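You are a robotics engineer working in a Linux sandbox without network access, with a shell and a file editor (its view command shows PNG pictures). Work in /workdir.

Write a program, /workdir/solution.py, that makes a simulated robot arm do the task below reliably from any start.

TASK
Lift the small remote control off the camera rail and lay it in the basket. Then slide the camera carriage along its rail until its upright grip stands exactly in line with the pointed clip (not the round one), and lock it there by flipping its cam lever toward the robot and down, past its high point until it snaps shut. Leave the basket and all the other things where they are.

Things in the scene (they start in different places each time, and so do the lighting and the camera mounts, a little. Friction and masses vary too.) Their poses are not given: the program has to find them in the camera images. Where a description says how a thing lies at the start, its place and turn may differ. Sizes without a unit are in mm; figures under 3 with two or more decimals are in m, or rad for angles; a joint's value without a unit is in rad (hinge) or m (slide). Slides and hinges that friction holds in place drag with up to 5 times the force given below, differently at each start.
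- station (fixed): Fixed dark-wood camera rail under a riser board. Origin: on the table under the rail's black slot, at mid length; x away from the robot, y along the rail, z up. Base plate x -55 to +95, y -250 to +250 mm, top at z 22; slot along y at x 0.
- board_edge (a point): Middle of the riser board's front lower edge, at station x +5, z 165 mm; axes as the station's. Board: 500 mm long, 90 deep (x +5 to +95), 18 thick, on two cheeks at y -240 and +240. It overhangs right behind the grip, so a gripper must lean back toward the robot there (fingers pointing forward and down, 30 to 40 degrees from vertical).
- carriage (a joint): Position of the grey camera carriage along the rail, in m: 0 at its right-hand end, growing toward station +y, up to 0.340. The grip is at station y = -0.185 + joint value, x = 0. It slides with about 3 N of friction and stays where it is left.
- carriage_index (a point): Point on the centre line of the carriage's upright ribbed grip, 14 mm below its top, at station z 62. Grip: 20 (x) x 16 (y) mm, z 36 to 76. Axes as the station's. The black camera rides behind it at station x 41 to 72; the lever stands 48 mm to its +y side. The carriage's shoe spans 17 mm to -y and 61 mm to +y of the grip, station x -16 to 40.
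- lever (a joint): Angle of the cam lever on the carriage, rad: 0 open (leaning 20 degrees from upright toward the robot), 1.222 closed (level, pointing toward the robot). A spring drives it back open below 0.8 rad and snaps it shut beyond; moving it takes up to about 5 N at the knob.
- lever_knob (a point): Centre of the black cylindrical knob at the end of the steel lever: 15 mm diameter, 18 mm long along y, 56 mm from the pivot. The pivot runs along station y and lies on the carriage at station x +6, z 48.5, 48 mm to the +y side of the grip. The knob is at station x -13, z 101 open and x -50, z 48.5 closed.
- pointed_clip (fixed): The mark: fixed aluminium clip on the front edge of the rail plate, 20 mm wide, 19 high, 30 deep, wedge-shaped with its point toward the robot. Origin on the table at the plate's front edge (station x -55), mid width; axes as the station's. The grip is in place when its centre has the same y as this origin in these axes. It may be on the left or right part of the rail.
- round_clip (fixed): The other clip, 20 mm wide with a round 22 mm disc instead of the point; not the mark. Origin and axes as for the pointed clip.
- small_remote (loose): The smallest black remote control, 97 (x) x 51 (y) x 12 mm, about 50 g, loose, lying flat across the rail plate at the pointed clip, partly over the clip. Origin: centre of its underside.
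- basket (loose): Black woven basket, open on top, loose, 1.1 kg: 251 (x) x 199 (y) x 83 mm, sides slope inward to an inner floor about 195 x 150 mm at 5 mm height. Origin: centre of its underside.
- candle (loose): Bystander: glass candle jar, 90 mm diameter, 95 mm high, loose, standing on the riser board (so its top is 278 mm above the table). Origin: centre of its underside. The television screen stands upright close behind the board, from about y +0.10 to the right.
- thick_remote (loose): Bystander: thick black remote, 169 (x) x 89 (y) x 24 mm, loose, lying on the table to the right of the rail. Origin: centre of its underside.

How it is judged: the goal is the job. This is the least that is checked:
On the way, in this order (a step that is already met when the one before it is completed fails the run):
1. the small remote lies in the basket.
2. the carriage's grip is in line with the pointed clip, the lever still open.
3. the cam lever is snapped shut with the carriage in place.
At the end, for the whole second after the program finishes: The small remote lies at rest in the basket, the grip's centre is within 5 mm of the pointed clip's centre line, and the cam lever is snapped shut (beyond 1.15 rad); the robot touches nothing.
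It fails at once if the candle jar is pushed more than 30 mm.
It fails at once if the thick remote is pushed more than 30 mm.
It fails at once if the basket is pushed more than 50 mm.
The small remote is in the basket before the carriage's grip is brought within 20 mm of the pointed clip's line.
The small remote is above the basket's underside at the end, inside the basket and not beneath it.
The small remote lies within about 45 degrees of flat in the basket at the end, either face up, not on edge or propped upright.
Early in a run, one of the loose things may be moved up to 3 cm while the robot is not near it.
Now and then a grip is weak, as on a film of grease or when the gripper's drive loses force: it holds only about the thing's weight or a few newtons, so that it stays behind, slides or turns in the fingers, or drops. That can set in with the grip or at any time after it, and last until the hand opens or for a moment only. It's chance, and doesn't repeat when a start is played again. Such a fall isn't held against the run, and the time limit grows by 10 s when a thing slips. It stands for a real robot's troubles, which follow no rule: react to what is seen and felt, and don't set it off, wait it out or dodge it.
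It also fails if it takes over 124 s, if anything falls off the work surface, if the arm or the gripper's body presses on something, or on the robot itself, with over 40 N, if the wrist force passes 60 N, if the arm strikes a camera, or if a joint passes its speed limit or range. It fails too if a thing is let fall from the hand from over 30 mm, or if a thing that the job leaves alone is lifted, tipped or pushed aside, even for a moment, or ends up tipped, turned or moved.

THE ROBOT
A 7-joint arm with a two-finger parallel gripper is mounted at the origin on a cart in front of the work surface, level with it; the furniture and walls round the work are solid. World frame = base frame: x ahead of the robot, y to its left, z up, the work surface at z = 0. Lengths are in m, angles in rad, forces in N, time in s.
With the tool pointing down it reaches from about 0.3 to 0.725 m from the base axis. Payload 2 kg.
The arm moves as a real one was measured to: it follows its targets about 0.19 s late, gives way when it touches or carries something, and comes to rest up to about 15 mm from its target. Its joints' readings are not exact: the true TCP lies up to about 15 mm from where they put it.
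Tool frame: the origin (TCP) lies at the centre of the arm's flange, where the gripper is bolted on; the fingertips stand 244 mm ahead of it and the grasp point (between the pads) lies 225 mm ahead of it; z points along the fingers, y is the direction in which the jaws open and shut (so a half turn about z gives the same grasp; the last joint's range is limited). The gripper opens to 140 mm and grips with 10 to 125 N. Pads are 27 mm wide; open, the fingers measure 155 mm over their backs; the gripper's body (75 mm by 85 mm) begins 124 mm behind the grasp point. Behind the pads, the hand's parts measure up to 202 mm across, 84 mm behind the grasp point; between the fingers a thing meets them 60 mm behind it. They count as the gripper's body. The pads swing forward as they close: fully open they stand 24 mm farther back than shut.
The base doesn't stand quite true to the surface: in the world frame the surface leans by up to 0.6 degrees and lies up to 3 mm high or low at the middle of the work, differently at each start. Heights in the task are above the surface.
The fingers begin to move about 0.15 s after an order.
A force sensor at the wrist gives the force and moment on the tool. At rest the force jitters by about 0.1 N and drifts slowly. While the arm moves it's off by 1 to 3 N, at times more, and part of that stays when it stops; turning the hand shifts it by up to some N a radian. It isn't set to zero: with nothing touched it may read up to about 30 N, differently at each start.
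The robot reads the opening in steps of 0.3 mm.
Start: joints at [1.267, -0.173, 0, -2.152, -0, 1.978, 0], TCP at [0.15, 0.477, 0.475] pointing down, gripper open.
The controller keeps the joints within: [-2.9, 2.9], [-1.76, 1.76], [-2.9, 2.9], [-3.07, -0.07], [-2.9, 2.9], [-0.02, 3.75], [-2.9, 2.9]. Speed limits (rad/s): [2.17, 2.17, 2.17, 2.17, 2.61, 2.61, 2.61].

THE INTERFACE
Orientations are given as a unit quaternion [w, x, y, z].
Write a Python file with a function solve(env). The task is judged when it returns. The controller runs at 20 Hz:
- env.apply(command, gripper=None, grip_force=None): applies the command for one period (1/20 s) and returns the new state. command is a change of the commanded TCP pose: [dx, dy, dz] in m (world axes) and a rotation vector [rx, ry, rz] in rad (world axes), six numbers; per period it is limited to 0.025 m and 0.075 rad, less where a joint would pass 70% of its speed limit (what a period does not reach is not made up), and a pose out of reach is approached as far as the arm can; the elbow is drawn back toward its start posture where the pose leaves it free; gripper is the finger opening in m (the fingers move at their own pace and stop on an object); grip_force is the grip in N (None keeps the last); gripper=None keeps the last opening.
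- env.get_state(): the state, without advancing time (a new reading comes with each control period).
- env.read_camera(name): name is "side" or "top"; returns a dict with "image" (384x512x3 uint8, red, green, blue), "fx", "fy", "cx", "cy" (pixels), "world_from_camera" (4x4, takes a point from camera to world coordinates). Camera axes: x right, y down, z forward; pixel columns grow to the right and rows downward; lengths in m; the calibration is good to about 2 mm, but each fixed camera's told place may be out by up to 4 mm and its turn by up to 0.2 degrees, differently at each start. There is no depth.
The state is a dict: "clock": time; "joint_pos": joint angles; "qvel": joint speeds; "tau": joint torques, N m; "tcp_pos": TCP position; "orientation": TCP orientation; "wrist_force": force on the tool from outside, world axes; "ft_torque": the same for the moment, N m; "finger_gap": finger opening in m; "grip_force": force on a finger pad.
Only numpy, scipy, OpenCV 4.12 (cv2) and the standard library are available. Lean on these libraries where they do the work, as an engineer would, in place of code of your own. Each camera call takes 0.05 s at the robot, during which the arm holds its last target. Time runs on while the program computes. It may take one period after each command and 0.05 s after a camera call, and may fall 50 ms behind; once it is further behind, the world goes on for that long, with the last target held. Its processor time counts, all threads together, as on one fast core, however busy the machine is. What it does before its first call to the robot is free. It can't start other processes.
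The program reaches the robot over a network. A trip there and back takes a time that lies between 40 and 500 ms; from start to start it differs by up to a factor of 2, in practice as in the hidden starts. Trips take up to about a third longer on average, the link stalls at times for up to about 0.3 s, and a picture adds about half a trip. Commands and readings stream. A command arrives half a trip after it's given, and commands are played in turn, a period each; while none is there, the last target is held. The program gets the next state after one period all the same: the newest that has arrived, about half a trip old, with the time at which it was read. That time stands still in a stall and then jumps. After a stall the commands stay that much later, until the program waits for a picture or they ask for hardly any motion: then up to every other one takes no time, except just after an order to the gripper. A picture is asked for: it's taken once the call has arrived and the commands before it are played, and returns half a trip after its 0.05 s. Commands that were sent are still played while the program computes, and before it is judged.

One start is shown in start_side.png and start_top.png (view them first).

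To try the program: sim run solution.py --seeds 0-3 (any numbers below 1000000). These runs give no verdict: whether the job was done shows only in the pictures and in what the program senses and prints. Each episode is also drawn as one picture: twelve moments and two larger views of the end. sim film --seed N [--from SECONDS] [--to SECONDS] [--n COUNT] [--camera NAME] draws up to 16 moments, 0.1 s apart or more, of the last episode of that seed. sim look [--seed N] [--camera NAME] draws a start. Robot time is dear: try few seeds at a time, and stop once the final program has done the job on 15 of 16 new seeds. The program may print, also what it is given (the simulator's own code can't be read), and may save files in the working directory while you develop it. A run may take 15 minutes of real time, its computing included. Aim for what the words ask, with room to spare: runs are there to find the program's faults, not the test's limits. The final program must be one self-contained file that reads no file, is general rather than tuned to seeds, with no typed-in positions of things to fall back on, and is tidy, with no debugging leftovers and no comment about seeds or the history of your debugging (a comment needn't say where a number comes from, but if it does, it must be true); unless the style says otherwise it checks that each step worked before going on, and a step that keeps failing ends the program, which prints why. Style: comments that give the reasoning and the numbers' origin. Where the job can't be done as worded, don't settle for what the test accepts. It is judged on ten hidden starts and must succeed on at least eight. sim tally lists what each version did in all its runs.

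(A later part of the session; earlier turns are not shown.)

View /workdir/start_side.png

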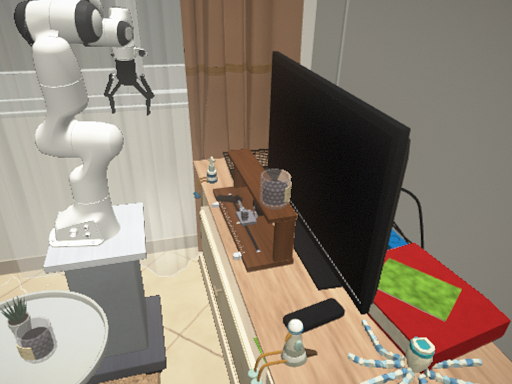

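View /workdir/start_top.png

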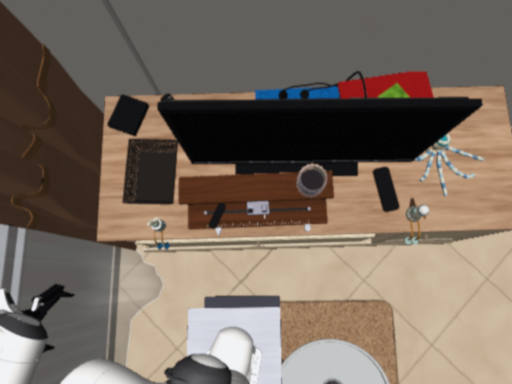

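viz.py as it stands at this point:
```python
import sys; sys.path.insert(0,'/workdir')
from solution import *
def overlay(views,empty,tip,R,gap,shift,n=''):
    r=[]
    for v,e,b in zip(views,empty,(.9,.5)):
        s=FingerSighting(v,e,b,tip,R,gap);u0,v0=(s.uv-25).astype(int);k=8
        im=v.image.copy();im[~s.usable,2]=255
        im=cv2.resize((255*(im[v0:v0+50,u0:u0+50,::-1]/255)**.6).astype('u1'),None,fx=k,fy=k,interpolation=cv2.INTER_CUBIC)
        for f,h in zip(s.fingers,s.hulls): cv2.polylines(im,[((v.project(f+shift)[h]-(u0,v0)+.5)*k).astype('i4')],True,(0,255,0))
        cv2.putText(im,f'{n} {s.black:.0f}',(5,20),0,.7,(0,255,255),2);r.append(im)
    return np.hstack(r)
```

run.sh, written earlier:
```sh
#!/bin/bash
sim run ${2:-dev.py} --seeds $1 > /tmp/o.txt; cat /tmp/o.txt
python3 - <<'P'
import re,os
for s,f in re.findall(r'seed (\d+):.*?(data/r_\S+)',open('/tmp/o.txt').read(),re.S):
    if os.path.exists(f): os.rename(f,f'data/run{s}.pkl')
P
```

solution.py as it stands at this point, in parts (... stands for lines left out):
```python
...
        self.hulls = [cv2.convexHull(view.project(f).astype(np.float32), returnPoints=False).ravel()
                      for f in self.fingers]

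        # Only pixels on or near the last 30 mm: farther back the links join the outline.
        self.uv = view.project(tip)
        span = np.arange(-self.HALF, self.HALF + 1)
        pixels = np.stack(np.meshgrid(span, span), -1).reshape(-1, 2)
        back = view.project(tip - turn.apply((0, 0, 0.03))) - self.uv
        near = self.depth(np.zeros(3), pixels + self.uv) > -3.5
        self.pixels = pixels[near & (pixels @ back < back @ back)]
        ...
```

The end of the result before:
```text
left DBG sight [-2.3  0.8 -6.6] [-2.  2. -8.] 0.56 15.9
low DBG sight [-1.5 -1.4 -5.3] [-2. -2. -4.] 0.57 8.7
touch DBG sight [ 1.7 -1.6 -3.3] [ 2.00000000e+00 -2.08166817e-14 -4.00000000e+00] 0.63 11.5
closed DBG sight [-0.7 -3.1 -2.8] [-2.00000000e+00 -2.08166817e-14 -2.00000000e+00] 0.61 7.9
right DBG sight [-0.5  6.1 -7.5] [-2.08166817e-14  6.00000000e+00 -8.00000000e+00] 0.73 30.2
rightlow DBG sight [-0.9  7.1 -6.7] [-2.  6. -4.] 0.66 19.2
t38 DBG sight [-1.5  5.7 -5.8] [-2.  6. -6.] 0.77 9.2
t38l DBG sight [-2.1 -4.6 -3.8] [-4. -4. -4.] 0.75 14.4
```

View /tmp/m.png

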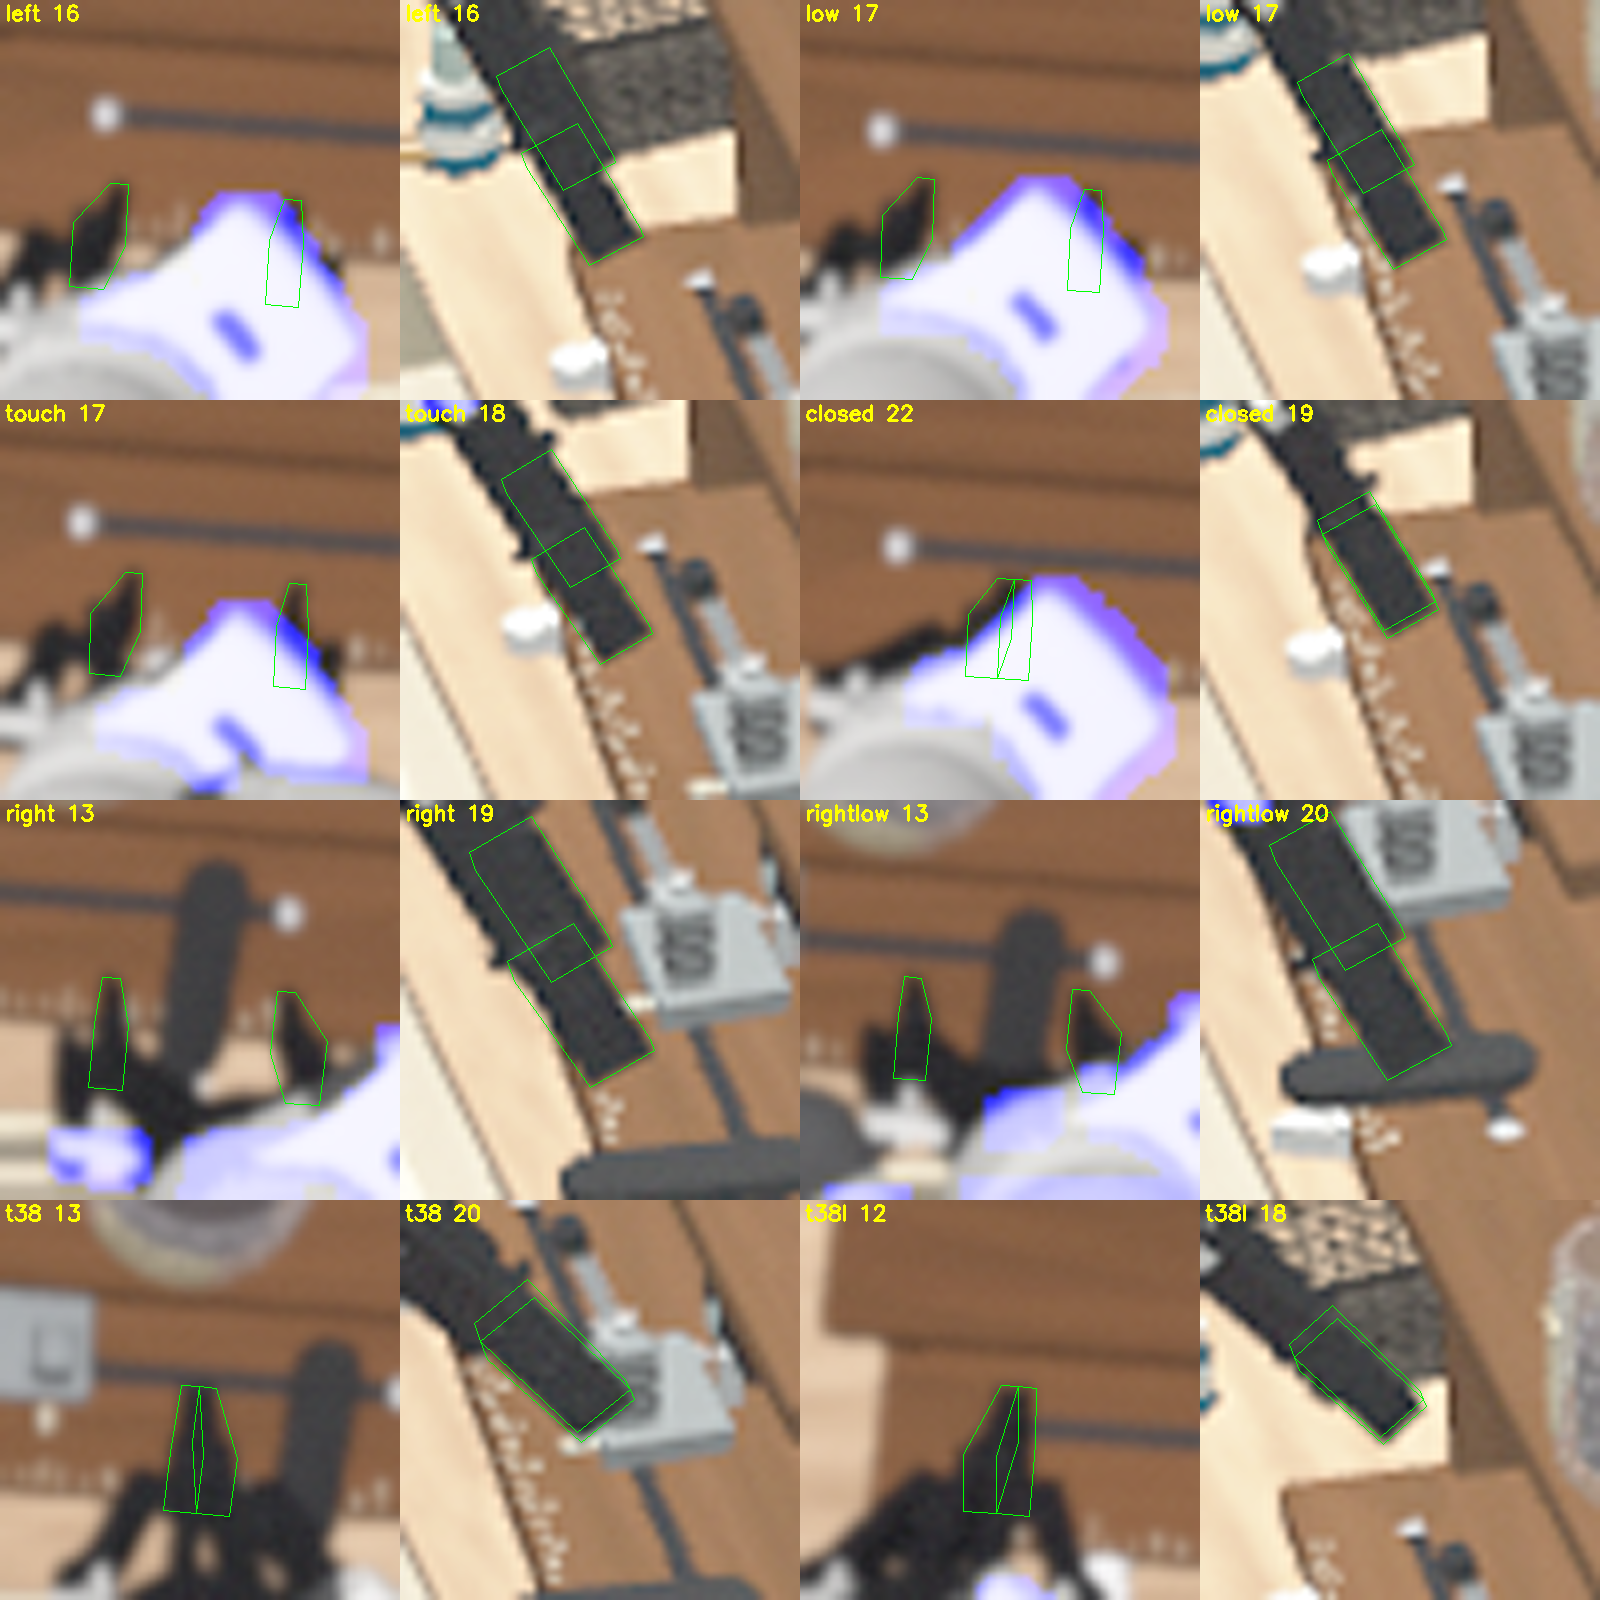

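```bash
cd /workdir; sed -i 's/near the last 30 mm/near the last 20 mm/; s/turn.apply((0, 0, 0.03))) - self.uv/turn.apply((0, 0, 0.02))) - self.uv/' solution.py; ./run.sh 0
```

```text
seed 0: ran (77.76 s, 0.05 s of it while the program computed)
  peaks (forces smoothed over 0.04 s; joint_speed as a share of its limit): {'wrist_N': 13.29, 'joint_speed': 0.35}
  printed:
    DBG trip 0.20834615384615388 [ 0.50083311 -0.12099446]
    DBG remote [-0.026 -0.149] -7 0.76
    DBG sight [-2.   3.4 -7.5] [-2.  4. -8.] 0.61 9.1
    DBG remote [-0.026 -0.149] -7 0.76
      7.7 s  grasping the remote at [-0.026 -0.149], lean 14
    DBG settle 0 [ 1.3 -2.3  1. ] [-0.1 -0.9  0. ]
    DBG touch [ 0.26558831 -0.1840171  -1.62205263]
     15.6 s  gap 27.5 mm
    DBG closed [ 4.15636799 -3.49917663  3.81584038] [ 3.30858413 -3.24999323 -5.79405817]
    DBG floor 2.6189600633234167 0.027492
    DBG in basket [0.05  0.439] 10 0.61
     32.6 s  the remote lies in the basket
    DBG clips [[0.6667, -0.1526, 96.7458], [0.9617, 0.1431, 101.2833]]
    DBG carriage [-0.0307 -0.0306 -0.0305]
    DBG sight [-5.   3.9  0.6] [-10.   4.  12.] 0.66 12.5
    DBG settle 15 [-1.3  0.4  0.5] [0.4 0.8 0.2]
    DBG settle 59 [0.3 0.6 4.1] [ 0.  -0.2 -0. ]
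     46.7 s  gap 13.9 mm
    DBG drag -116.1 err -31.6 by reading -29.8 lag -22.7 [ 2.4  9.  -1.3] 0.0139
    DBG drag -26.9 err -5.9 by reading -5.0 lag -22.9 [ 1.8  8.8 -0.7] 0.0139
    DBG drag -5.0 err -0.5 by reading -1.4 lag -23.4 [ 2.3  8.6 -1.3] 0.0139
    DBG unload (None, array([-4.6, -5.7,  3.5]))
    DBG carriage [-0.1512 -0.1521 -0.1523]
     58.7 s  the grip is +0.6 mm from the mark
    DBG sight [-0.8  6.  -6.9] [-2.  6. -6.] 0.61 5.3
    DBG settle 59 [-2.5 -0.6 -0.4] [ 0.3  0.4 -0.2]
    DBG settle 6 [-0.  -2.5 -0.1] [-0.9 -0.4  0.1]
    DBG carriage [-0.1512 -0.1521 -0.1523]
    DBG lever 0.3367241 1.3020413
     75.5 s  the lever is shut, the grip +0.5 mm from the mark
     75.5 s  done
    data/r_1799216105.977.pkl
seed 0 drawn, picture: /workdir/pics/film_22_0.png
1 run
```

View /workdir/pics/film_22_0.png

```bash
cd /workdir; cat > ana.py <<'E'
import sys; sys.path.insert(0,'/workdir')
from viz import *
import pickle
np.set_printoptions(suppress=True,linewidth=220,precision=1)
def load(seed):
    L,I=pickle.load(open(f'data/run{seed}.pkl','rb'));c=I[0][1]
    top=find_station(View(c,c['world_from_camera']));W=top.pose@np.linalg.inv(c['world_from_camera']);side=align_side(View(I[1][1],W@I[1][1]['world_from_camera']))
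    return L,I,top,side,W
def tip(s,W):
    R=Rotation.from_matrix(W[:3,:3])*Rotation.from_quat(s['orientation'],scalar_first=True);return W[:3,:3]@s['tcp_pos']+W[:3,3]+R.apply([0,0,.244]),R
if __name__=='__main__':
    L,I,top,side,W=load(sys.argv[1])
    if len(sys.argv)>2:
        a,b=map(float,sys.argv[2:4]);k=int(sys.argv[4]) if len(sys.argv)>4 else 4
        s=L[0][2];p=s['tcp_pos'].copy();R=Rotation.from_quat(s['orientation'],scalar_first=True);F0=None
        for i,(c,g,s) in enumerate(L):
            p=p+c[:3];R=Rotation.from_rotvec(c[3:])*R
            if a<s['clock']<b and i%k==0:
                if F0 is None:F0=s['wrist_force']
                t,r=tip(s,W);print('%.2f'%s['clock'],tip(dict(tcp_pos=p,orientation=R.as_quat(scalar_first=True)),W)[0]*1e3,t*1e3,r.as_euler('ZYX',degrees=True),'F',W[:3,:3]@(s['wrist_force']-F0),'gap %.1f %.0f'%(s['finger_gap']*1e3,s['grip_force']),' '.join('%.2f'%x for x in s['joint_pos']))
    else:
        rows=[];pairs=[(i,I[i],I[i+1]) for i in range(len(I)-1) if I[i][0]=='top' and I[i+1][0]=='side'];empty=None
        for i,a,b in pairs:
            V=[View(a[1],top.pose),View(b[1],side.pose)];s=L[min(a[2],len(L)-1)][2];t,R=tip(s,W)
            if a[2] and R.as_euler('ZYX',degrees=True)[1]<-23:
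                A=(V,empty,t,R,s['finger_gap']);rows.append(overlay(*A,find_fingertips(*A),'%.0f'%s['clock']))
            else: empty=V
        cv2.imwrite('/tmp/m.png',np.vstack(rows))
E
python3 ana.py 0; python3 ana.py 0 11 17.5;echo; python3 ana.py 0 39 47; echo; python3 ana.py 0 53.5 57; echo; python3 ana.py 0 62 74
```

View /tmp/m.png

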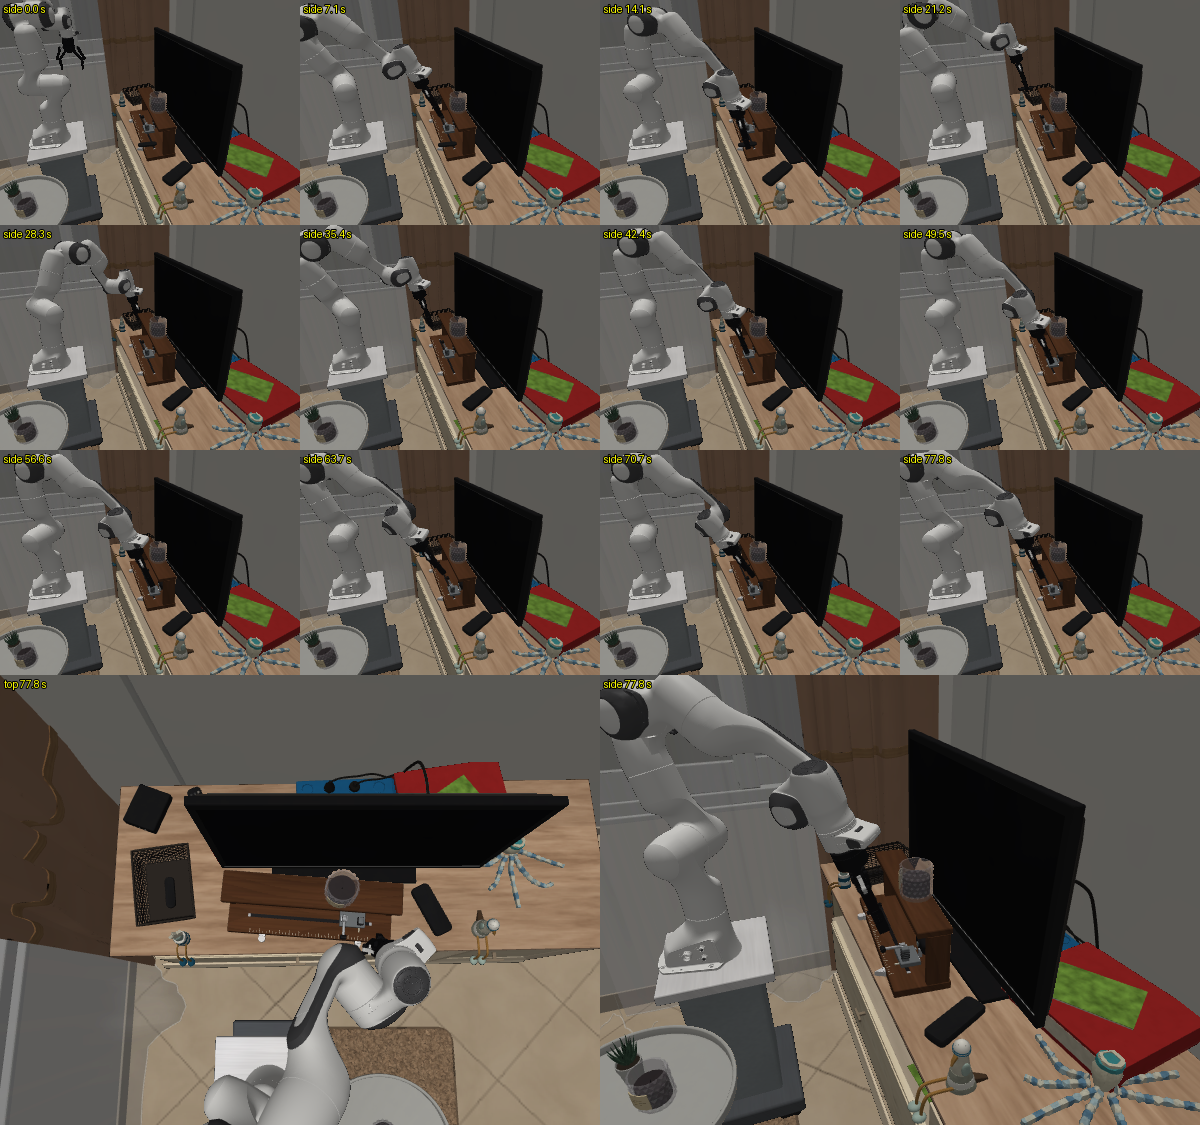

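```text
DBG sight [-2.   3.4 -7.5] [-2.  4. -8.] 0.61 9.1
DBG sight [-5.   3.9  0.6] [-10.   4.  12.] 0.66 12.5
DBG sight [-0.8  6.  -6.9] [-2.  6. -6.] 0.61 5.3
11.17 [ -23.7 -152.1   56.7] [ -25.3 -150.2   56.8] [  -7.   -13.1 -180. ] F [0. 0. 0.] gap 65.1 0 -0.21 0.02 -0.33 -2.51 0.21 2.74 -0.52
11.33 [ -23.3 -152.7   55.4] [ -25.3 -150.3   56.8] [  -7.1  -13.1 -180. ] F [ 0.1 -0.1 -0.1] gap 65.1 0 -0.23 0.02 -0.31 -2.51 0.21 2.74 -0.52
11.57 [ -22.9 -153.3   52.2] [ -25.2 -150.2   56.8] [  -7.1  -13.1 -180. ] F [ 0.3  0.1 -0.1] gap 65.1 0 -0.26 0.02 -0.29 -2.51 0.21 2.74 -0.52
11.77 [ -22.5 -154.    48.6] [ -25.1 -150.5   56.8] [  -7.1  -13.2 -179.9] F [ 0.3 -0.3 -0. ] gap 65.1 0 -0.28 0.02 -0.27 -2.51 0.21 2.74 -0.52
11.97 [ -22.2 -154.5   45. ] [ -24.7 -150.9   55.5] [  -7.1  -13.3 -179.9] F [ 0.7  0.  -0.2] gap 65.1 0 -0.30 0.02 -0.25 -2.51 0.22 2.74 -0.53
12.13 [ -22.  -154.9   41.4] [ -24.5 -151.3   52.5] [  -7.1  -13.3 -179.9] F [ 0.6 -0.2 -0.2] gap 65.1 0 -0.31 0.03 -0.23 -2.51 0.22 2.75 -0.54
12.35 [ -21.8 -155.1   37.8] [ -24.5 -151.7   48.2] [  -7.1  -13.3 -179.9] F [0.5 0.5 0.2] gap 65.1 0 -0.33 0.04 -0.21 -2.51 0.23 2.76 -0.55
12.57 [ -21.7 -155.3   34.2] [ -24.4 -152.1   44.2] [  -7.1  -13.3 -179.9] F [0.4 0.9 0.1] gap 65.1 0 -0.35 0.05 -0.20 -2.51 0.24 2.77 -0.55
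12.75 [ -21.5 -155.4   30.6] [ -24.4 -152.3   40.9] [  -7.1  -13.3 -179.9] F [-0.1 -0.1  0.7] gap 65.1 0 -0.36 0.06 -0.18 -2.51 0.25 2.78 -0.56
12.97 [ -21.4 -155.4   27. ] [ -24.2 -152.4   37. ] [  -7.   -13.3 -179.9] F [ 0.8 -0.4  0.8] gap 65.1 0 -0.38 0.07 -0.16 -2.51 0.26 2.79 -0.57
13.14 [ -21.4 -155.3   23.4] [ -24.1 -152.5   33.9] [  -7.   -13.3 -179.9] F [ 0.8 -0.5  0.5] gap 65.1 0 -0.39 0.08 -0.15 -2.51 0.26 2.80 -0.57
13.37 [ -21.3 -155.3   19.8] [ -24.  -152.5   29.9] [  -7.   -13.3 -179.9] F [ 0.2 -0.1  0.1] gap 65.1 0 -0.41 0.09 -0.13 -2.51 0.27 2.81 -0.58
13.53 [ -21.3 -155.3   16.2] [ -23.9 -152.4   26.9] [  -7.   -13.3 -179.9] F [-0.1  0.7 -0.1] gap 65.1 0 -0.42 0.09 -0.12 -2.51 0.28 2.81 -0.58
13.77 [ -21.3 -155.3   16.1] [ -23.7 -152.6   26.2] [  -7.2  -13.4 -179.8] F [-3.9  1.6  8.9] gap 65.1 4 -0.43 0.10 -0.11 -2.51 0.28 2.82 -0.59
13.93 [ -21.3 -155.3   21.3] [ -23.6 -152.6   26.2] [  -7.3  -13.4 -179.7] F [-5.   1.8 10.9] gap 65.1 5 -0.44 0.10 -0.10 -2.51 0.28 2.82 -0.59
14.14 [ -21.3 -155.3   26.9] [ -23.6 -152.7   26.2] [  -7.3  -13.5 -179.6] F [-5.6  2.5 11.1] gap 65.1 6 -0.45 0.10 -0.08 -2.51 0.29 2.82 -0.59
14.37 [ -21.3 -155.3   28.2] [ -23.5 -152.7   26.4] [  -7.4  -13.5 -179.5] F [-5.2  2.2  7.8] gap 65.1 4 -0.46 0.10 -0.08 -2.51 0.29 2.82 -0.59
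14.57 [ -21.3 -155.3   28.2] [ -23.4 -152.7   26.6] [  -7.4  -13.5 -179.5] F [-3.5  1.2  5. ] gap 65.1 2 -0.47 0.10 -0.07 -2.51 0.29 2.82 -0.59
14.77 [ -21.3 -155.3   28.2] [ -23.3 -152.7   26.6] [  -7.4  -13.5 -179.5] F [-3.5  1.3  4.6] gap 65.1 2 -0.47 0.10 -0.07 -2.51 0.29 2.82 -0.59
14.93 [ -21.3 -155.3   28.2] [ -23.1 -156.7   27.9] [  -7.7  -13.8 -179.7] F [-1.1 -1.   2. ] gap 53.4 1 -0.48 0.09 -0.06 -2.51 0.28 2.82 -0.59
15.17 [ -21.3 -155.3   28.2] [ -21.7 -159.    29.3] [  -7.8  -14.1 -179.8] F [-1.2 -2.   3. ] gap 34.1 1 -0.49 0.09 -0.06 -2.51 0.28 2.82 -0.59
15.36 [ -21.3 -155.3   28.2] [ -20.1 -157.3   30. ] [  -7.6  -14.2 -179.8] F [ 0.2 -1.6  0.8] gap 27.5 39 -0.49 0.09 -0.05 -2.51 0.28 2.82 -0.59
15.56 [ -21.3 -155.3   28.2] [ -19.5 -156.    30. ] [  -7.4  -14.2 -179.8] F [-0.4 -1.6  1.4] gap 27.5 40 -0.50 0.09 -0.04 -2.51 0.28 2.82 -0.59
15.77 [ -21.3 -155.3   29.7] [ -19.5 -156.    30. ] [  -7.5  -14.2 -179.7] F [-0.2 -1.4  1.8] gap 27.5 40 -0.50 0.09 -0.04 -2.51 0.28 2.82 -0.59
15.97 [ -21.3 -155.3   38.7] [ -19.5 -156.    30. ] [  -7.5  -14.2 -179.7] F [-0.3 -1.2  1.8] gap 27.5 40 -0.51 0.09 -0.03 -2.51 0.28 2.82 -0.59
16.17 [ -21.3 -155.3   52.7] [ -19.5 -156.    30. ] [  -7.4  -14.2 -179.7] F [-0.3 -1.1  1.9] gap 27.5 40 -0.51 0.09 -0.03 -2.51 0.28 2.82 -0.59
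16.35 [ -21.3 -155.3   66.7] [ -19.1 -156.1   30.8] [  -6.9  -14.2 -180. ] F [ 0.  -0.5 -0.7] gap 27.5 39 -0.51 0.09 -0.03 -2.51 0.27 2.82 -0.59
16.57 [ -21.3 -155.3   80.7] [ -16.7 -156.3   40.1] [ -6.5 -14.5 179.7] F [ 0.2  0.3 -0.7] gap 27.5 39 -0.51 0.07 -0.03 -2.51 0.26 2.81 -0.58
16.75 [ -21.3 -155.3   94.7] [ -15.6 -156.1   53.8] [ -6.4 -14.6 179.8] F [ 0.   0.2 -0.1] gap 27.5 39 -0.52 0.04 -0.03 -2.50 0.24 2.78 -0.56
16.97 [ -21.3 -155.3  108.7] [ -15.3 -155.8   69.8] [ -6.4 -14.7 179.9] F [-0.1 -0.8 -0.4] gap 27.5 39 -0.52 0.00 -0.03 -2.50 0.22 2.73 -0.55
17.17 [ -21.3 -155.3  122.7] [ -15.2 -155.5   83.8] [ -6.4 -14.7 179.9] F [0.2 0.2 0.3] gap 27.5 39 -0.53 -0.03 -0.03 -2.49 0.21 2.70 -0.54
17.34 [ -21.3 -155.3  135.5] [ -15.1 -155.2   96.1] [  -6.4  -14.8 -180. ] F [ 0.5 -0.5 -1. ] gap 27.5 39 -0.53 -0.05 -0.03 -2.48 0.19 2.66 -0.53

39.01 [-16.5 -35.  116.5] [-18.2 -31.7 123.2] [ -0.1 -22.2 180. ] F [0. 0. 0.] gap 34.1 0 0.05 -0.33 -0.43 -2.75 -0.08 2.82 -0.23
39.21 [-16.5 -35.  116.5] [-15.  -33.4 118.1] [ -0.1 -21.3 179.7] F [-0.6  0.3 -0.4] gap 34.1 0 0.04 -0.30 -0.41 -2.73 -0.06 2.81 -0.24
39.42 [-16.5 -35.  116.5] [-14.2 -34.2 116.6] [ -0.1 -21.  179.6] F [-0.4  0.  -0.1] gap 34.1 0 0.03 -0.29 -0.40 -2.72 -0.04 2.81 -0.25
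39.60 [-16.8 -35.  116.5] [-14.3 -34.6 116.8] [ -0.1 -21.  179.6] F [-0.3  0.4 -0.1] gap 34.1 0 0.01 -0.29 -0.38 -2.72 -0.03 2.81 -0.26
39.79 [-17.6 -35.  116.7] [-14.3 -34.7 117.2] [ -0.1 -21.  179.6] F [-0.5  0.1  0.2] gap 34.1 0 -0.00 -0.29 -0.36 -2.72 -0.02 2.81 -0.27
40.02 [-18.4 -34.9 116.7] [-14.4 -34.8 117.2] [ -0.1 -21.  179.5] F [-0.3  0.2  0. ] gap 34.1 0 -0.02 -0.28 -0.34 -2.72 -0.01 2.81 -0.28
40.21 [-19.1 -34.8 116.8] [-15.2 -34.8 117. ] [ -0.1 -20.9 179.6] F [-0.2  0.2 -0. ] gap 34.1 0 -0.03 -0.28 -0.33 -2.72 0.00 2.81 -0.28
40.39 [-19.4 -34.7 116.6] [-16.  -34.9 116.9] [ -0.1 -20.7 179.6] F [-0.6  0.2 -0.1] gap 34.1 0 -0.05 -0.28 -0.32 -2.72 0.01 2.80 -0.29
40.61 [-18.2 -34.6 112.8] [-16.9 -35.  117. ] [ -0.  -20.5 179.6] F [-0.2  0.3 -0.4] gap 34.1 0 -0.06 -0.28 -0.30 -2.72 0.02 2.80 -0.30
40.79 [-15.5 -34.4 105.5] [-17.4 -35.  117.1] [ -0.  -20.4 179.7] F [-0.3  0.4  0.1] gap 34.1 0 -0.07 -0.28 -0.29 -2.72 0.03 2.79 -0.31
41.01 [-12.7 -34.3  98. ] [-17.7 -34.6 116.3] [ -0.  -20.3 179.8] F [-0.5  0.3  0.2] gap 34.1 0 -0.08 -0.28 -0.28 -2.72 0.05 2.79 -0.32
41.22 [ -9.4 -34.4  90.7] [-19.2 -33.  110.9] [  -0.1  -19.8 -179.9] F [-0.4 -0.2  0. ] gap 34.1 0 -0.09 -0.27 -0.27 -2.72 0.07 2.79 -0.33
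41.38 [ -5.2 -35.   83.7] [-20.  -31.5 104.9] [  -0.1  -19.2 -179.7] F [-0.7 -0.2 -0.3] gap 34.1 0 -0.09 -0.25 -0.26 -2.72 0.08 2.79 -0.34
41.59 [ -0.5 -36.   76.9] [-17.6 -31.3  97. ] [  -0.1  -19.  -179.6] F [-0.4 -0.6 -0.4] gap 34.1 0 -0.09 -0.22 -0.26 -2.71 0.11 2.81 -0.36
41.81 [  4.2 -36.9  70.1] [-14.2 -32.1  89.1] [  -0.1  -19.  -179.6] F [-0.8 -0.2 -0.7] gap 34.1 0 -0.09 -0.19 -0.25 -2.70 0.14 2.83 -0.39
41.96 [  8.7 -37.5  63.2] [-11.1 -33.   84.1] [  -0.1  -19.  -179.5] F [-0.3 -0.8 -0.2] gap 34.1 0 -0.09 -0.17 -0.25 -2.69 0.17 2.85 -0.41
42.22 [ 11.7 -37.7  58.9] [ -5.2 -34.7  75.7] [  -0.1  -18.9 -179.5] F [0.8 0.6 0.1] gap 34.1 0 -0.09 -0.12 -0.24 -2.68 0.21 2.87 -0.44
42.39 [ 12.5 -37.6  58.4] [ -1.1 -35.2  69.8] [  -0.1  -18.9 -179.5] F [-0.4 -0.1 -0. ] gap 34.1 0 -0.09 -0.10 -0.23 -2.67 0.25 2.88 -0.47
42.59 [ 12.6 -37.4  58.4] [  3.3 -35.1  63.2] [  -0.1  -18.9 -179.5] F [-0.1 -0.4 -0.3] gap 34.1 0 -0.09 -0.07 -0.22 -2.65 0.28 2.90 -0.50
42.80 [ 12.2 -37.3  58. ] [  6.5 -34.1  59. ] [   0.   -18.8 -179.5] F [ 0.3  0.3 -0.3] gap 34.1 0 -0.09 -0.05 -0.21 -2.64 0.30 2.90 -0.51
43.02 [ 11.6 -37.5  57.1] [  7.7 -34.   58.4] [   0.   -18.8 -179.5] F [-0.3  0.1 -0.1] gap 34.1 0 -0.10 -0.04 -0.20 -2.64 0.30 2.90 -0.51
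43.20 [ 10.8 -37.6  56.2] [  7.8 -34.3  58.6] [  -0.   -18.8 -179.5] F [-0.4  0.2 -0.3] gap 34.1 0 -0.11 -0.04 -0.19 -2.64 0.31 2.90 -0.51
43.42 [  9.8 -37.6  55.2] [  8.6 -34.4  58.7] [  -0.   -18.9 -179.5] F [-0.3  0.1 -0.4] gap 34.1 0 -0.12 -0.04 -0.18 -2.64 0.31 2.91 -0.52
43.61 [  8.7 -37.6  54.2] [  9.4 -34.8  58.2] [  -0.   -19.1 -179.6] F [-0.5 -0.1 -0.2] gap 34.1 0 -0.13 -0.04 -0.17 -2.64 0.32 2.91 -0.52
43.81 [  7.2 -37.5  53.5] [ 10.3 -35.1  57.5] [  -0.   -19.3 -179.6] F [-0.4 -0.1  0.1] gap 34.1 0 -0.14 -0.03 -0.16 -2.64 0.34 2.92 -0.53
44.00 [  5.6 -37.2  52.9] [ 10.3 -35.3  56.6] [  -0.   -19.5 -179.6] F [-0.3 -0.4 -0.1] gap 34.1 0 -0.14 -0.03 -0.15 -2.64 0.35 2.93 -0.54
44.19 [  4.1 -37.   52.7] [  9.2 -35.3  55.4] [  -0.   -19.6 -179.7] F [ 0.3  0.1 -0.4] gap 34.1 0 -0.15 -0.03 -0.14 -2.64 0.35 2.94 -0.55
44.38 [  3.  -36.7  52.8] [  8.  -35.2  54.3] [  -0.   -19.7 -179.8] F [-0.6 -0.2 -0.7] gap 34.1 0 -0.15 -0.03 -0.14 -2.65 0.36 2.94 -0.55
44.59 [  2.2 -36.5  53.4] [  6.6 -35.2  53. ] [  -0.   -19.7 -179.8] F [ 0.2 -0.2  0.1] gap 34.1 0 -0.16 -0.03 -0.13 -2.66 0.37 2.95 -0.56
44.82 [  1.9 -36.3  54.3] [  5.4 -35.1  51.9] [  -0.   -19.7 -179.9] F [-0.4 -0.  -0.2] gap 34.1 0 -0.17 -0.03 -0.12 -2.66 0.37 2.95 -0.56
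45.02 [  1.9 -36.1  55.4] [  4.7 -35.1  51.3] [   0.   -19.7 -180. ] F [-0.  -0.3 -0.1] gap 34.1 0 -0.17 -0.03 -0.12 -2.66 0.37 2.96 -0.56
45.21 [  2.  -35.9  56.7] [  4.6 -35.1  51.2] [  0.  -19.7 180. ] F [-0.1 -0.4 -0.4] gap 34.1 0 -0.17 -0.03 -0.11 -2.66 0.37 2.96 -0.56
45.42 [  2.1 -35.7  58. ] [  4.6 -35.1  51.2] [  0.  -19.8 180. ] F [-0.4 -0.2 -0.3] gap 34.1 0 -0.18 -0.03 -0.11 -2.66 0.37 2.96 -0.56
45.56 [  2.2 -35.5  59.2] [  4.6 -35.1  51.2] [  0.  -19.8 180. ] F [-0.3 -0.4 -0.4] gap 34.1 0 -0.18 -0.03 -0.11 -2.66 0.37 2.96 -0.56
45.80 [  2.3 -35.4  60.2] [  5.  -35.1  51.9] [  0.1 -19.8 180. ] F [-0.3 -0.5  0. ] gap 34.1 0 -0.19 -0.03 -0.10 -2.66 0.37 2.96 -0.56
45.99 [  2.3 -35.4  60.2] [  5.8 -35.2  53.4] [  0.1 -20.  179.9] F [-0.3 -0.1 -0.6] gap 34.1 0 -0.19 -0.04 -0.10 -2.66 0.37 2.96 -0.56
46.22 [  2.3 -35.4  60.2] [  6.7 -35.2  55.1] [  0.1 -20.2 179.9] F [ 0.1 -0.3 -0. ] gap 34.1 0 -0.19 -0.04 -0.09 -2.66 0.37 2.96 -0.56
46.40 [  2.3 -35.4  60.2] [  7.  -35.3  55.8] [  0.1 -20.2 179.9] F [-0.3  0.1 -0.3] gap 22.8 0 -0.19 -0.04 -0.09 -2.66 0.37 2.96 -0.56
46.58 [  2.3 -35.4  60.2] [  6.9 -35.6  56.1] [  0.1 -20.3 179.8] F [ 3.8 -0.2 -3.7] gap 13.9 49 -0.20 -0.04 -0.09 -2.66 0.37 2.96 -0.56
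46.78 [  2.3 -35.8  60.2] [  7.  -35.6  56.1] [  0.1 -20.3 179.8] F [ 2.9 -0.9 -3.5] gap 13.9 49 -0.20 -0.04 -0.09 -2.66 0.37 2.96 -0.56
46.96 [  2.3 -41.8  60.2] [  7.  -35.6  56.1] [  0.1 -20.3 179.8] F [ 2.9 -1.3 -3.4] gap 13.9 49 -0.20 -0.04 -0.09 -2.66 0.37 2.96 -0.56

53.56 [   4.3 -168.    59.8] [   5.3 -158.9   55.1] [   0.4  -20.2 -179.7] F [0. 0. 0.] gap 13.9 49 -0.52 0.07 -0.02 -2.49 0.55 2.83 -0.96
53.76 [   4.3 -164.8   59.8] [   5.3 -158.8   55.1] [   0.4  -20.2 -179.7] F [-1.7 -1.9  1.2] gap 13.9 49 -0.52 0.07 -0.01 -2.49 0.55 2.83 -0.96
53.92 [   4.3 -164.7   59.8] [   5.3 -158.6   55. ] [   0.4  -20.2 -179.7] F [-2.3 -3.8  2.7] gap 13.9 49 -0.53 0.07 -0.01 -2.49 0.55 2.83 -0.96
54.15 [   4.3 -164.7   59.8] [   5.2 -158.5   55. ] [   0.4  -20.2 -179.6] F [-2.7 -4.3  3. ] gap 13.9 49 -0.53 0.07 -0.01 -2.49 0.55 2.83 -0.96
54.34 [   4.3 -164.7   59.8] [   5.2 -158.5   55. ] [   0.3  -20.2 -179.6] F [-2.9 -4.5  3. ] gap 13.9 49 -0.53 0.07 -0.00 -2.49 0.55 2.83 -0.96
54.56 [   4.3 -164.7   59.8] [   5.2 -158.5   55. ] [   0.3  -20.2 -179.6] F [-2.7 -4.3  2.9] gap 13.9 49 -0.54 0.07 -0.00 -2.49 0.55 2.83 -0.96
54.76 [   4.3 -164.7   59.8] [   5.1 -159.1   54.9] [   0.3  -20.2 -179.6] F [-0.3 -7.3  1.1] gap 20.2 0 -0.54 0.07 0.00 -2.49 0.55 2.83 -0.96
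54.93 [   4.3 -164.7   59.8] [   4.1 -161.4   55. ] [   0.   -20.2 -179.7] F [-0.3 -7.4  0.7] gap 31.6 0 -0.54 0.07 0.00 -2.49 0.55 2.83 -0.96
55.14 [   4.3 -164.7   59.8] [   4.  -161.6   55. ] [   0.   -20.2 -179.6] F [-0.6 -7.6  1. ] gap 34.1 0 -0.55 0.07 0.00 -2.49 0.55 2.83 -0.96
55.35 [   2.7 -164.7   63.7] [   4.2 -161.3   55. ] [   0.   -20.2 -179.6] F [-0.5 -7.4  0.8] gap 34.1 0 -0.55 0.07 0.01 -2.49 0.55 2.83 -0.96
55.54 [  -1.4 -164.9   73.7] [   4.2 -161.3   55. ] [   0.   -20.2 -179.6] F [-0.5 -7.4  0.8] gap 34.1 0 -0.55 0.07 0.01 -2.49 0.55 2.83 -0.96
55.76 [  -6.  -165.    84.8] [   4.7 -162.3   56.8] [  -0.   -20.4 -179.7] F [-0.  -7.3  0.8] gap 34.1 0 -0.55 0.07 0.01 -2.49 0.55 2.83 -0.96
55.94 [ -11.2 -164.5   95.6] [   6.8 -166.1   64.4] [  0.4 -21.  179.6] F [-0.3 -7.7  0.4] gap 34.1 0 -0.56 0.05 0.01 -2.49 0.54 2.83 -0.96
56.16 [ -17.9 -162.8  105.8] [   6.2 -167.7   75.9] [  0.7 -21.3 179.2] F [-0.4 -7.6  0.3] gap 34.1 0 -0.56 0.02 0.01 -2.50 0.51 2.82 -0.95
56.36 [ -25.2 -161.   115.8] [   2.7 -167.8   87.9] [  0.7 -21.5 179.1] F [ 0.9 -7.6  1.1] gap 34.1 0 -0.57 -0.01 0.01 -2.51 0.49 2.79 -0.93
56.55 [ -31.8 -159.1  123.2] [  -2.8 -167.5   99. ] [  0.7 -21.6 179.1] F [ 0.9 -7.8  0.7] gap 34.1 0 -0.58 -0.05 0.00 -2.52 0.47 2.77 -0.91
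56.76 [ -35.3 -157.6  124.6] [ -10.3 -165.5  109.6] [  0.7 -21.5 179.1] F [ 0.8 -8.3  1.6] gap 34.1 0 -0.58 -0.10 -0.00 -2.54 0.45 2.74 -0.90
56.93 [ -37.  -156.7  123.9] [ -16.5 -163.8  117.6] [  0.7 -21.6 179.2] F [-0.2 -7.5  1. ] gap 34.1 0 -0.58 -0.13 -0.00 -2.55 0.43 2.73 -0.89

62.18 [ -31.6 -102.6  132.2] [ -31.4 -100.4  132.6] [   0.   -32.2 -179.8] F [0. 0. 0.] gap 34.1 0 -0.23 -0.35 -0.22 -2.81 0.74 2.95 -1.09
63.25 [ -31.6 -102.6  132.2] [ -31.1 -100.5  132.6] [  -0.1  -32.3 -179.7] F [-0.2 -0.  -0.2] gap 34.1 0 -0.23 -0.35 -0.23 -2.81 0.74 2.95 -1.09
63.43 [ -28.2 -103.6  132.5] [ -31.1 -100.5  132.6] [  -0.1  -32.3 -179.7] F [-0.4 -0.1  0.1] gap 34.1 0 -0.23 -0.35 -0.23 -2.81 0.74 2.95 -1.09
63.63 [ -19.7 -106.1  133.2] [ -31.  -100.6  132.6] [  -0.1  -32.3 -179.7] F [-0.3 -0.3  0. ] gap 18.0 0 -0.22 -0.35 -0.24 -2.81 0.74 2.95 -1.09
63.83 [ -10.1 -108.9  134.1] [ -30.6 -100.3  132.7] [  -0.1  -32.4 -179.6] F [-0.4  0.2 -0.2] gap 0.0 0 -0.22 -0.35 -0.24 -2.81 0.74 2.95 -1.09
64.03 [  -2.1 -111.3  134.8] [ -27.3 -100.3  133.3] [  -0.   -32.5 -179.6] F [-0.5  0.6  0.2] gap 0.0 0 -0.21 -0.34 -0.25 -2.80 0.74 2.95 -1.09
64.23 [   0.7 -112.2  135. ] [ -19.1 -102.8  135.1] [   0.2  -32.6 -179.8] F [-0.6  0.2 -0. ] gap 0.0 0 -0.19 -0.32 -0.26 -2.78 0.74 2.95 -1.09
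64.40 [   0.7 -112.2  135. ] [ -11.4 -105.7  135.9] [   0.3  -32.6 -180. ] F [-0.4  0.2  0.2] gap 0.0 0 -0.18 -0.29 -0.27 -2.75 0.75 2.95 -1.09
64.63 [   0.7 -112.2  135. ] [  -4.3 -108.5  135.2] [  0.3 -32.4 179.9] F [ 0.  -0.2 -0. ] gap 0.0 0 -0.17 -0.27 -0.28 -2.73 0.75 2.95 -1.09
64.86 [   0.7 -112.2  135. ] [  -3.1 -109.4  134.2] [  0.3 -32.3 179.8] F [-0.1 -0.1 -0. ] gap 0.0 0 -0.17 -0.26 -0.28 -2.72 0.75 2.95 -1.09
65.06 [   1.  -112.2  135.1] [  -3.2 -109.5  134.1] [  0.2 -32.3 179.8] F [-0.4  0.1 -0.4] gap 0.0 0 -0.17 -0.26 -0.28 -2.72 0.75 2.95 -1.09
65.24 [   2.3 -112.4  135.5] [  -3.2 -109.5  134.1] [  0.2 -32.3 179.8] F [-0.3 -0.2 -0.5] gap 0.0 0 -0.17 -0.26 -0.28 -2.72 0.75 2.95 -1.09
65.45 [   3.7 -112.5  135.9] [  -3.  -109.5  134.2] [  0.2 -32.3 179.8] F [-0.1  0.  -0.4] gap 0.0 0 -0.17 -0.26 -0.28 -2.72 0.75 2.95 -1.09
65.57 [   4.8 -112.7  136.2] [  -2.5 -109.8  134.7] [  0.2 -32.4 179.8] F [-0.3 -0.1  0.2] gap 0.0 0 -0.17 -0.26 -0.28 -2.72 0.75 2.95 -1.09
65.86 [   5.8 -112.7  136.3] [  -0.7 -110.9  135.7] [  0.3 -32.4 179.7] F [-0.2 -0.3  0.2] gap 0.0 0 -0.17 -0.25 -0.28 -2.72 0.75 2.95 -1.09
66.04 [   6.2 -112.4  136.2] [   0.1 -111.4  135.8] [  0.3 -32.4 179.7] F [ 0.2 -0.4 -0.1] gap 0.0 0 -0.17 -0.25 -0.28 -2.71 0.75 2.95 -1.09
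66.26 [   6.5 -111.9  136. ] [   1.1 -112.1  136.1] [  0.3 -32.5 179.6] F [-0.2 -0.7 -0. ] gap 0.0 0 -0.17 -0.25 -0.28 -2.71 0.75 2.95 -1.09
66.44 [   6.4 -111.2  135.8] [   1.9 -112.6  136.1] [  0.3 -32.4 179.5] F [-0.  -0.2  0. ] gap 0.0 0 -0.17 -0.25 -0.28 -2.71 0.75 2.95 -1.09
66.66 [   6.2 -110.5  135.6] [   2.3 -112.9  135.9] [  0.3 -32.4 179.5] F [ 0.1 -0.3  0.1] gap 0.0 0 -0.17 -0.24 -0.28 -2.71 0.75 2.95 -1.09
66.86 [   5.8 -109.6  135.5] [   2.4 -113.   135.7] [  0.4 -32.4 179.5] F [-0.  -0.2 -0.3] gap 0.0 0 -0.17 -0.24 -0.28 -2.71 0.75 2.95 -1.09
67.05 [   5.5 -108.8  135.4] [   2.5 -112.6  135.6] [  0.4 -32.4 179.5] F [ 0.2 -0.2 -0.1] gap 0.0 0 -0.17 -0.24 -0.28 -2.71 0.75 2.95 -1.09
67.26 [   5.1 -108.1  135.3] [   2.8 -111.8  135.7] [  0.5 -32.4 179.5] F [0.1 0.1 0.1] gap 0.0 0 -0.17 -0.24 -0.28 -2.71 0.75 2.95 -1.09
67.46 [   4.6 -107.7  135.3] [   3.1 -111.   135.7] [  0.6 -32.4 179.5] F [ 0.  -0.4  0.1] gap 0.0 0 -0.17 -0.24 -0.27 -2.71 0.75 2.95 -1.09
67.64 [   4.  -107.5  135.2] [   3.4 -110.3  135.8] [  0.5 -32.4 179.5] F [-0.2 -0.2  0.1] gap 0.0 0 -0.17 -0.24 -0.27 -2.71 0.75 2.95 -1.08
67.84 [   3.3 -107.5  135. ] [   3.7 -109.7  135.8] [  0.4 -32.4 179.6] F [ 0.1 -0.1  0.3] gap 0.0 0 -0.17 -0.24 -0.27 -2.71 0.75 2.95 -1.08
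68.06 [   2.6 -107.6  134.8] [   3.8 -109.3  135.9] [  0.3 -32.4 179.7] F [-0.2 -0.2  0.3] gap 0.0 0 -0.17 -0.24 -0.27 -2.71 0.75 2.95 -1.08
68.26 [   3.1 -107.9  132.6] [   3.8 -109.3  135.9] [  0.1 -32.4 179.8] F [-0.3 -0.4  0.2] gap 0.0 0 -0.17 -0.24 -0.27 -2.71 0.75 2.95 -1.08
68.42 [   5.3 -108.1  127.7] [   3.8 -109.3  135.9] [  0.1 -32.4 179.8] F [ 0.1 -0.2  0.1] gap 0.0 0 -0.17 -0.24 -0.27 -2.71 0.75 2.95 -1.07
68.66 [   7.8 -108.4  122.2] [   3.8 -109.3  135.7] [  0.  -32.4 179.8] F [-0.1 -0.5  0.3] gap 0.0 0 -0.17 -0.24 -0.27 -2.71 0.75 2.95 -1.07
68.84 [  10.6 -108.7  116.9] [   2.9 -109.1  133.2] [ -0.  -32.1 179.9] F [-0.5  0.6 -0.1] gap 0.0 0 -0.17 -0.24 -0.27 -2.71 0.75 2.95 -1.07
69.06 [  13.7 -109.2  112.5] [   1.9 -105.4  126.3] [  -0.7  -31.7 -179.3] F [-0.4  0.6 -0. ] gap 0.0 0 -0.15 -0.22 -0.28 -2.70 0.78 2.95 -1.09
69.26 [  16.1 -110.9  111.5] [   3.7 -103.2  120.7] [  -0.8  -31.6 -178.8] F [-1.   0.3 -0.3] gap 0.0 0 -0.13 -0.20 -0.29 -2.69 0.83 2.96 -1.13
69.44 [  17.6 -113.   112.4] [   6.6 -103.   116.2] [  -0.9  -31.6 -178.6] F [ 0.3  0.2 -0.4] gap 0.0 0 -0.12 -0.18 -0.30 -2.68 0.87 2.96 -1.16
69.65 [  19.  -115.1  113.3] [  10.  -103.9  112.2] [  -0.8  -31.5 -178.6] F [ 0.2 -0.3 -0.2] gap 0.0 0 -0.11 -0.16 -0.30 -2.66 0.91 2.96 -1.20
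69.83 [  20.1 -116.7  113.8] [  12.6 -105.9  111.4] [  -0.7  -31.5 -178.8] F [ 0.2  0.1 -0.3] gap 0.0 0 -0.11 -0.15 -0.30 -2.65 0.92 2.96 -1.20
70.05 [  20.7 -117.7  114. ] [  15.5 -107.6  112.6] [  -0.7  -31.6 -178.9] F [ 0.2  0.1 -0. ] gap 0.0 0 -0.11 -0.14 -0.30 -2.65 0.92 2.96 -1.20
70.24 [  19.2 -118.2  113.5] [  17.  -110.4  113.7] [  -0.8  -31.7 -179.1] F [ 0.1 -1.   0.7] gap 0.0 0 -0.11 -0.14 -0.30 -2.64 0.92 2.96 -1.20
70.46 [  14.2 -117.7  111.3] [  17.6 -113.4  114.1] [  -0.7  -31.8 -179.3] F [0.1 0.5 0. ] gap 0.0 0 -0.12 -0.14 -0.30 -2.64 0.92 2.96 -1.21
70.62 [   8.1 -116.6  107.9] [  17.8 -114.1  114. ] [  -0.6  -31.8 -179.4] F [0.3 0.2 0.2] gap 0.0 0 -0.12 -0.13 -0.29 -2.63 0.92 2.96 -1.21
70.85 [   2.5 -115.3  103.8] [  17.1 -115.3  113.5] [  -0.6  -31.7 -179.5] F [-0.2 -0.4 -0.3] gap 0.0 0 -0.14 -0.13 -0.29 -2.63 0.93 2.96 -1.22
71.04 [  -2.7 -113.5   99.1] [  16.  -116.5  112.7] [  -0.6  -31.6 -179.6] F [ 0.1 -0.4 -0.5] gap 0.0 0 -0.15 -0.13 -0.27 -2.64 0.93 2.96 -1.22
71.25 [  -7.3 -111.5   93.9] [  11.2 -117.4  109. ] [ -0.  -30.8 179.8] F [-0.5 -0.6 -0.2] gap 0.0 0 -0.17 -0.13 -0.25 -2.64 0.89 2.96 -1.20
71.46 [ -11.3 -109.3   88.1] [   9.7 -117.4  107.7] [  0.1 -30.1 179.4] F [ 3.7 -0.5 -0.4] gap -0.0 1 -0.19 -0.13 -0.23 -2.65 0.84 2.96 -1.15
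71.64 [ -14.6 -107.1   82. ] [   9.3 -117.2  107.3] [  0.2 -29.6 179.1] F [ 2.7 -0.7  2.3] gap -0.0 2 -0.21 -0.13 -0.22 -2.65 0.80 2.96 -1.11
71.84 [ -17.2 -105.    75.5] [   8.8 -117.1  106.9] [  0.2 -29.1 178.9] F [ 2.3 -0.8  5. ] gap -0.0 2 -0.23 -0.13 -0.20 -2.65 0.76 2.96 -1.07
72.05 [ -19.1 -102.9   68.8] [   7.4 -116.8  105.7] [  0.2 -28.5 178.6] F [ 1.8 -1.8  6.5] gap -0.0 2 -0.24 -0.13 -0.19 -2.66 0.72 2.96 -1.03
72.21 [ -20.1 -101.    64.2] [   3.8 -116.   101.8] [  0.2 -27.8 178.5] F [ 2.2 -1.3  4.5] gap -0.0 2 -0.25 -0.13 -0.18 -2.66 0.69 2.96 -1.01
72.46 [-20.3 -99.6  63.3] [  -2.9 -112.8   90. ] [  0.2 -26.1 178.5] F [ 0.9 -1.5  4.5] gap -0.0 2 -0.26 -0.11 -0.16 -2.67 0.65 2.96 -0.97
72.63 [-20.3 -98.9  63.3] [  -5.  -111.8   84.6] [  0.1 -25.3 178.5] F [-0.1 -1.8  4.7] gap -0.0 2 -0.27 -0.10 -0.15 -2.67 0.63 2.96 -0.94
72.82 [-20.4 -98.7  63.9] [  -9.7 -108.9   75.8] [  0.1 -24.1 178.8] F [ 0.3 -1.2  0.1] gap -0.0 0 -0.28 -0.09 -0.15 -2.67 0.61 2.95 -0.93
73.04 [-22.1 -98.7  71.7] [ -14.9 -102.    65.6] [  0.1 -22.9 179.3] F [ 0.6 -0.3 -1.3] gap -0.0 0 -0.28 -0.08 -0.14 -2.68 0.61 2.95 -0.92
73.26 [-25.3 -98.7  86.8] [ -14.9 -101.2   65.1] [  0.1 -22.9 179.4] F [ 0.2 -0.2 -0.7] gap -0.0 0 -0.28 -0.07 -0.13 -2.68 0.61 2.95 -0.92
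73.46 [-28.7 -98.7 102.4] [ -15.5 -102.4   65.1] [  0.1 -22.6 179.2] F [ 0.  -0.9 -0.9] gap -0.0 0 -0.29 -0.07 -0.13 -2.68 0.59 2.95 -0.90
73.65 [-32.  -98.7 118.1] [ -16.6 -103.    69.6] [  0.2 -22.2 179.2] F [ 0.   0.3 -0.2] gap -0.0 0 -0.31 -0.09 -0.12 -2.68 0.53 2.93 -0.85
73.83 [-34.6 -98.7 130.1] [ -17.  -103.3   83.6] [  0.1 -22.3 179.4] F [ 0.6  0.7 -0. ] gap -0.0 0 -0.34 -0.13 -0.11 -2.68 0.47 2.89 -0.81
```

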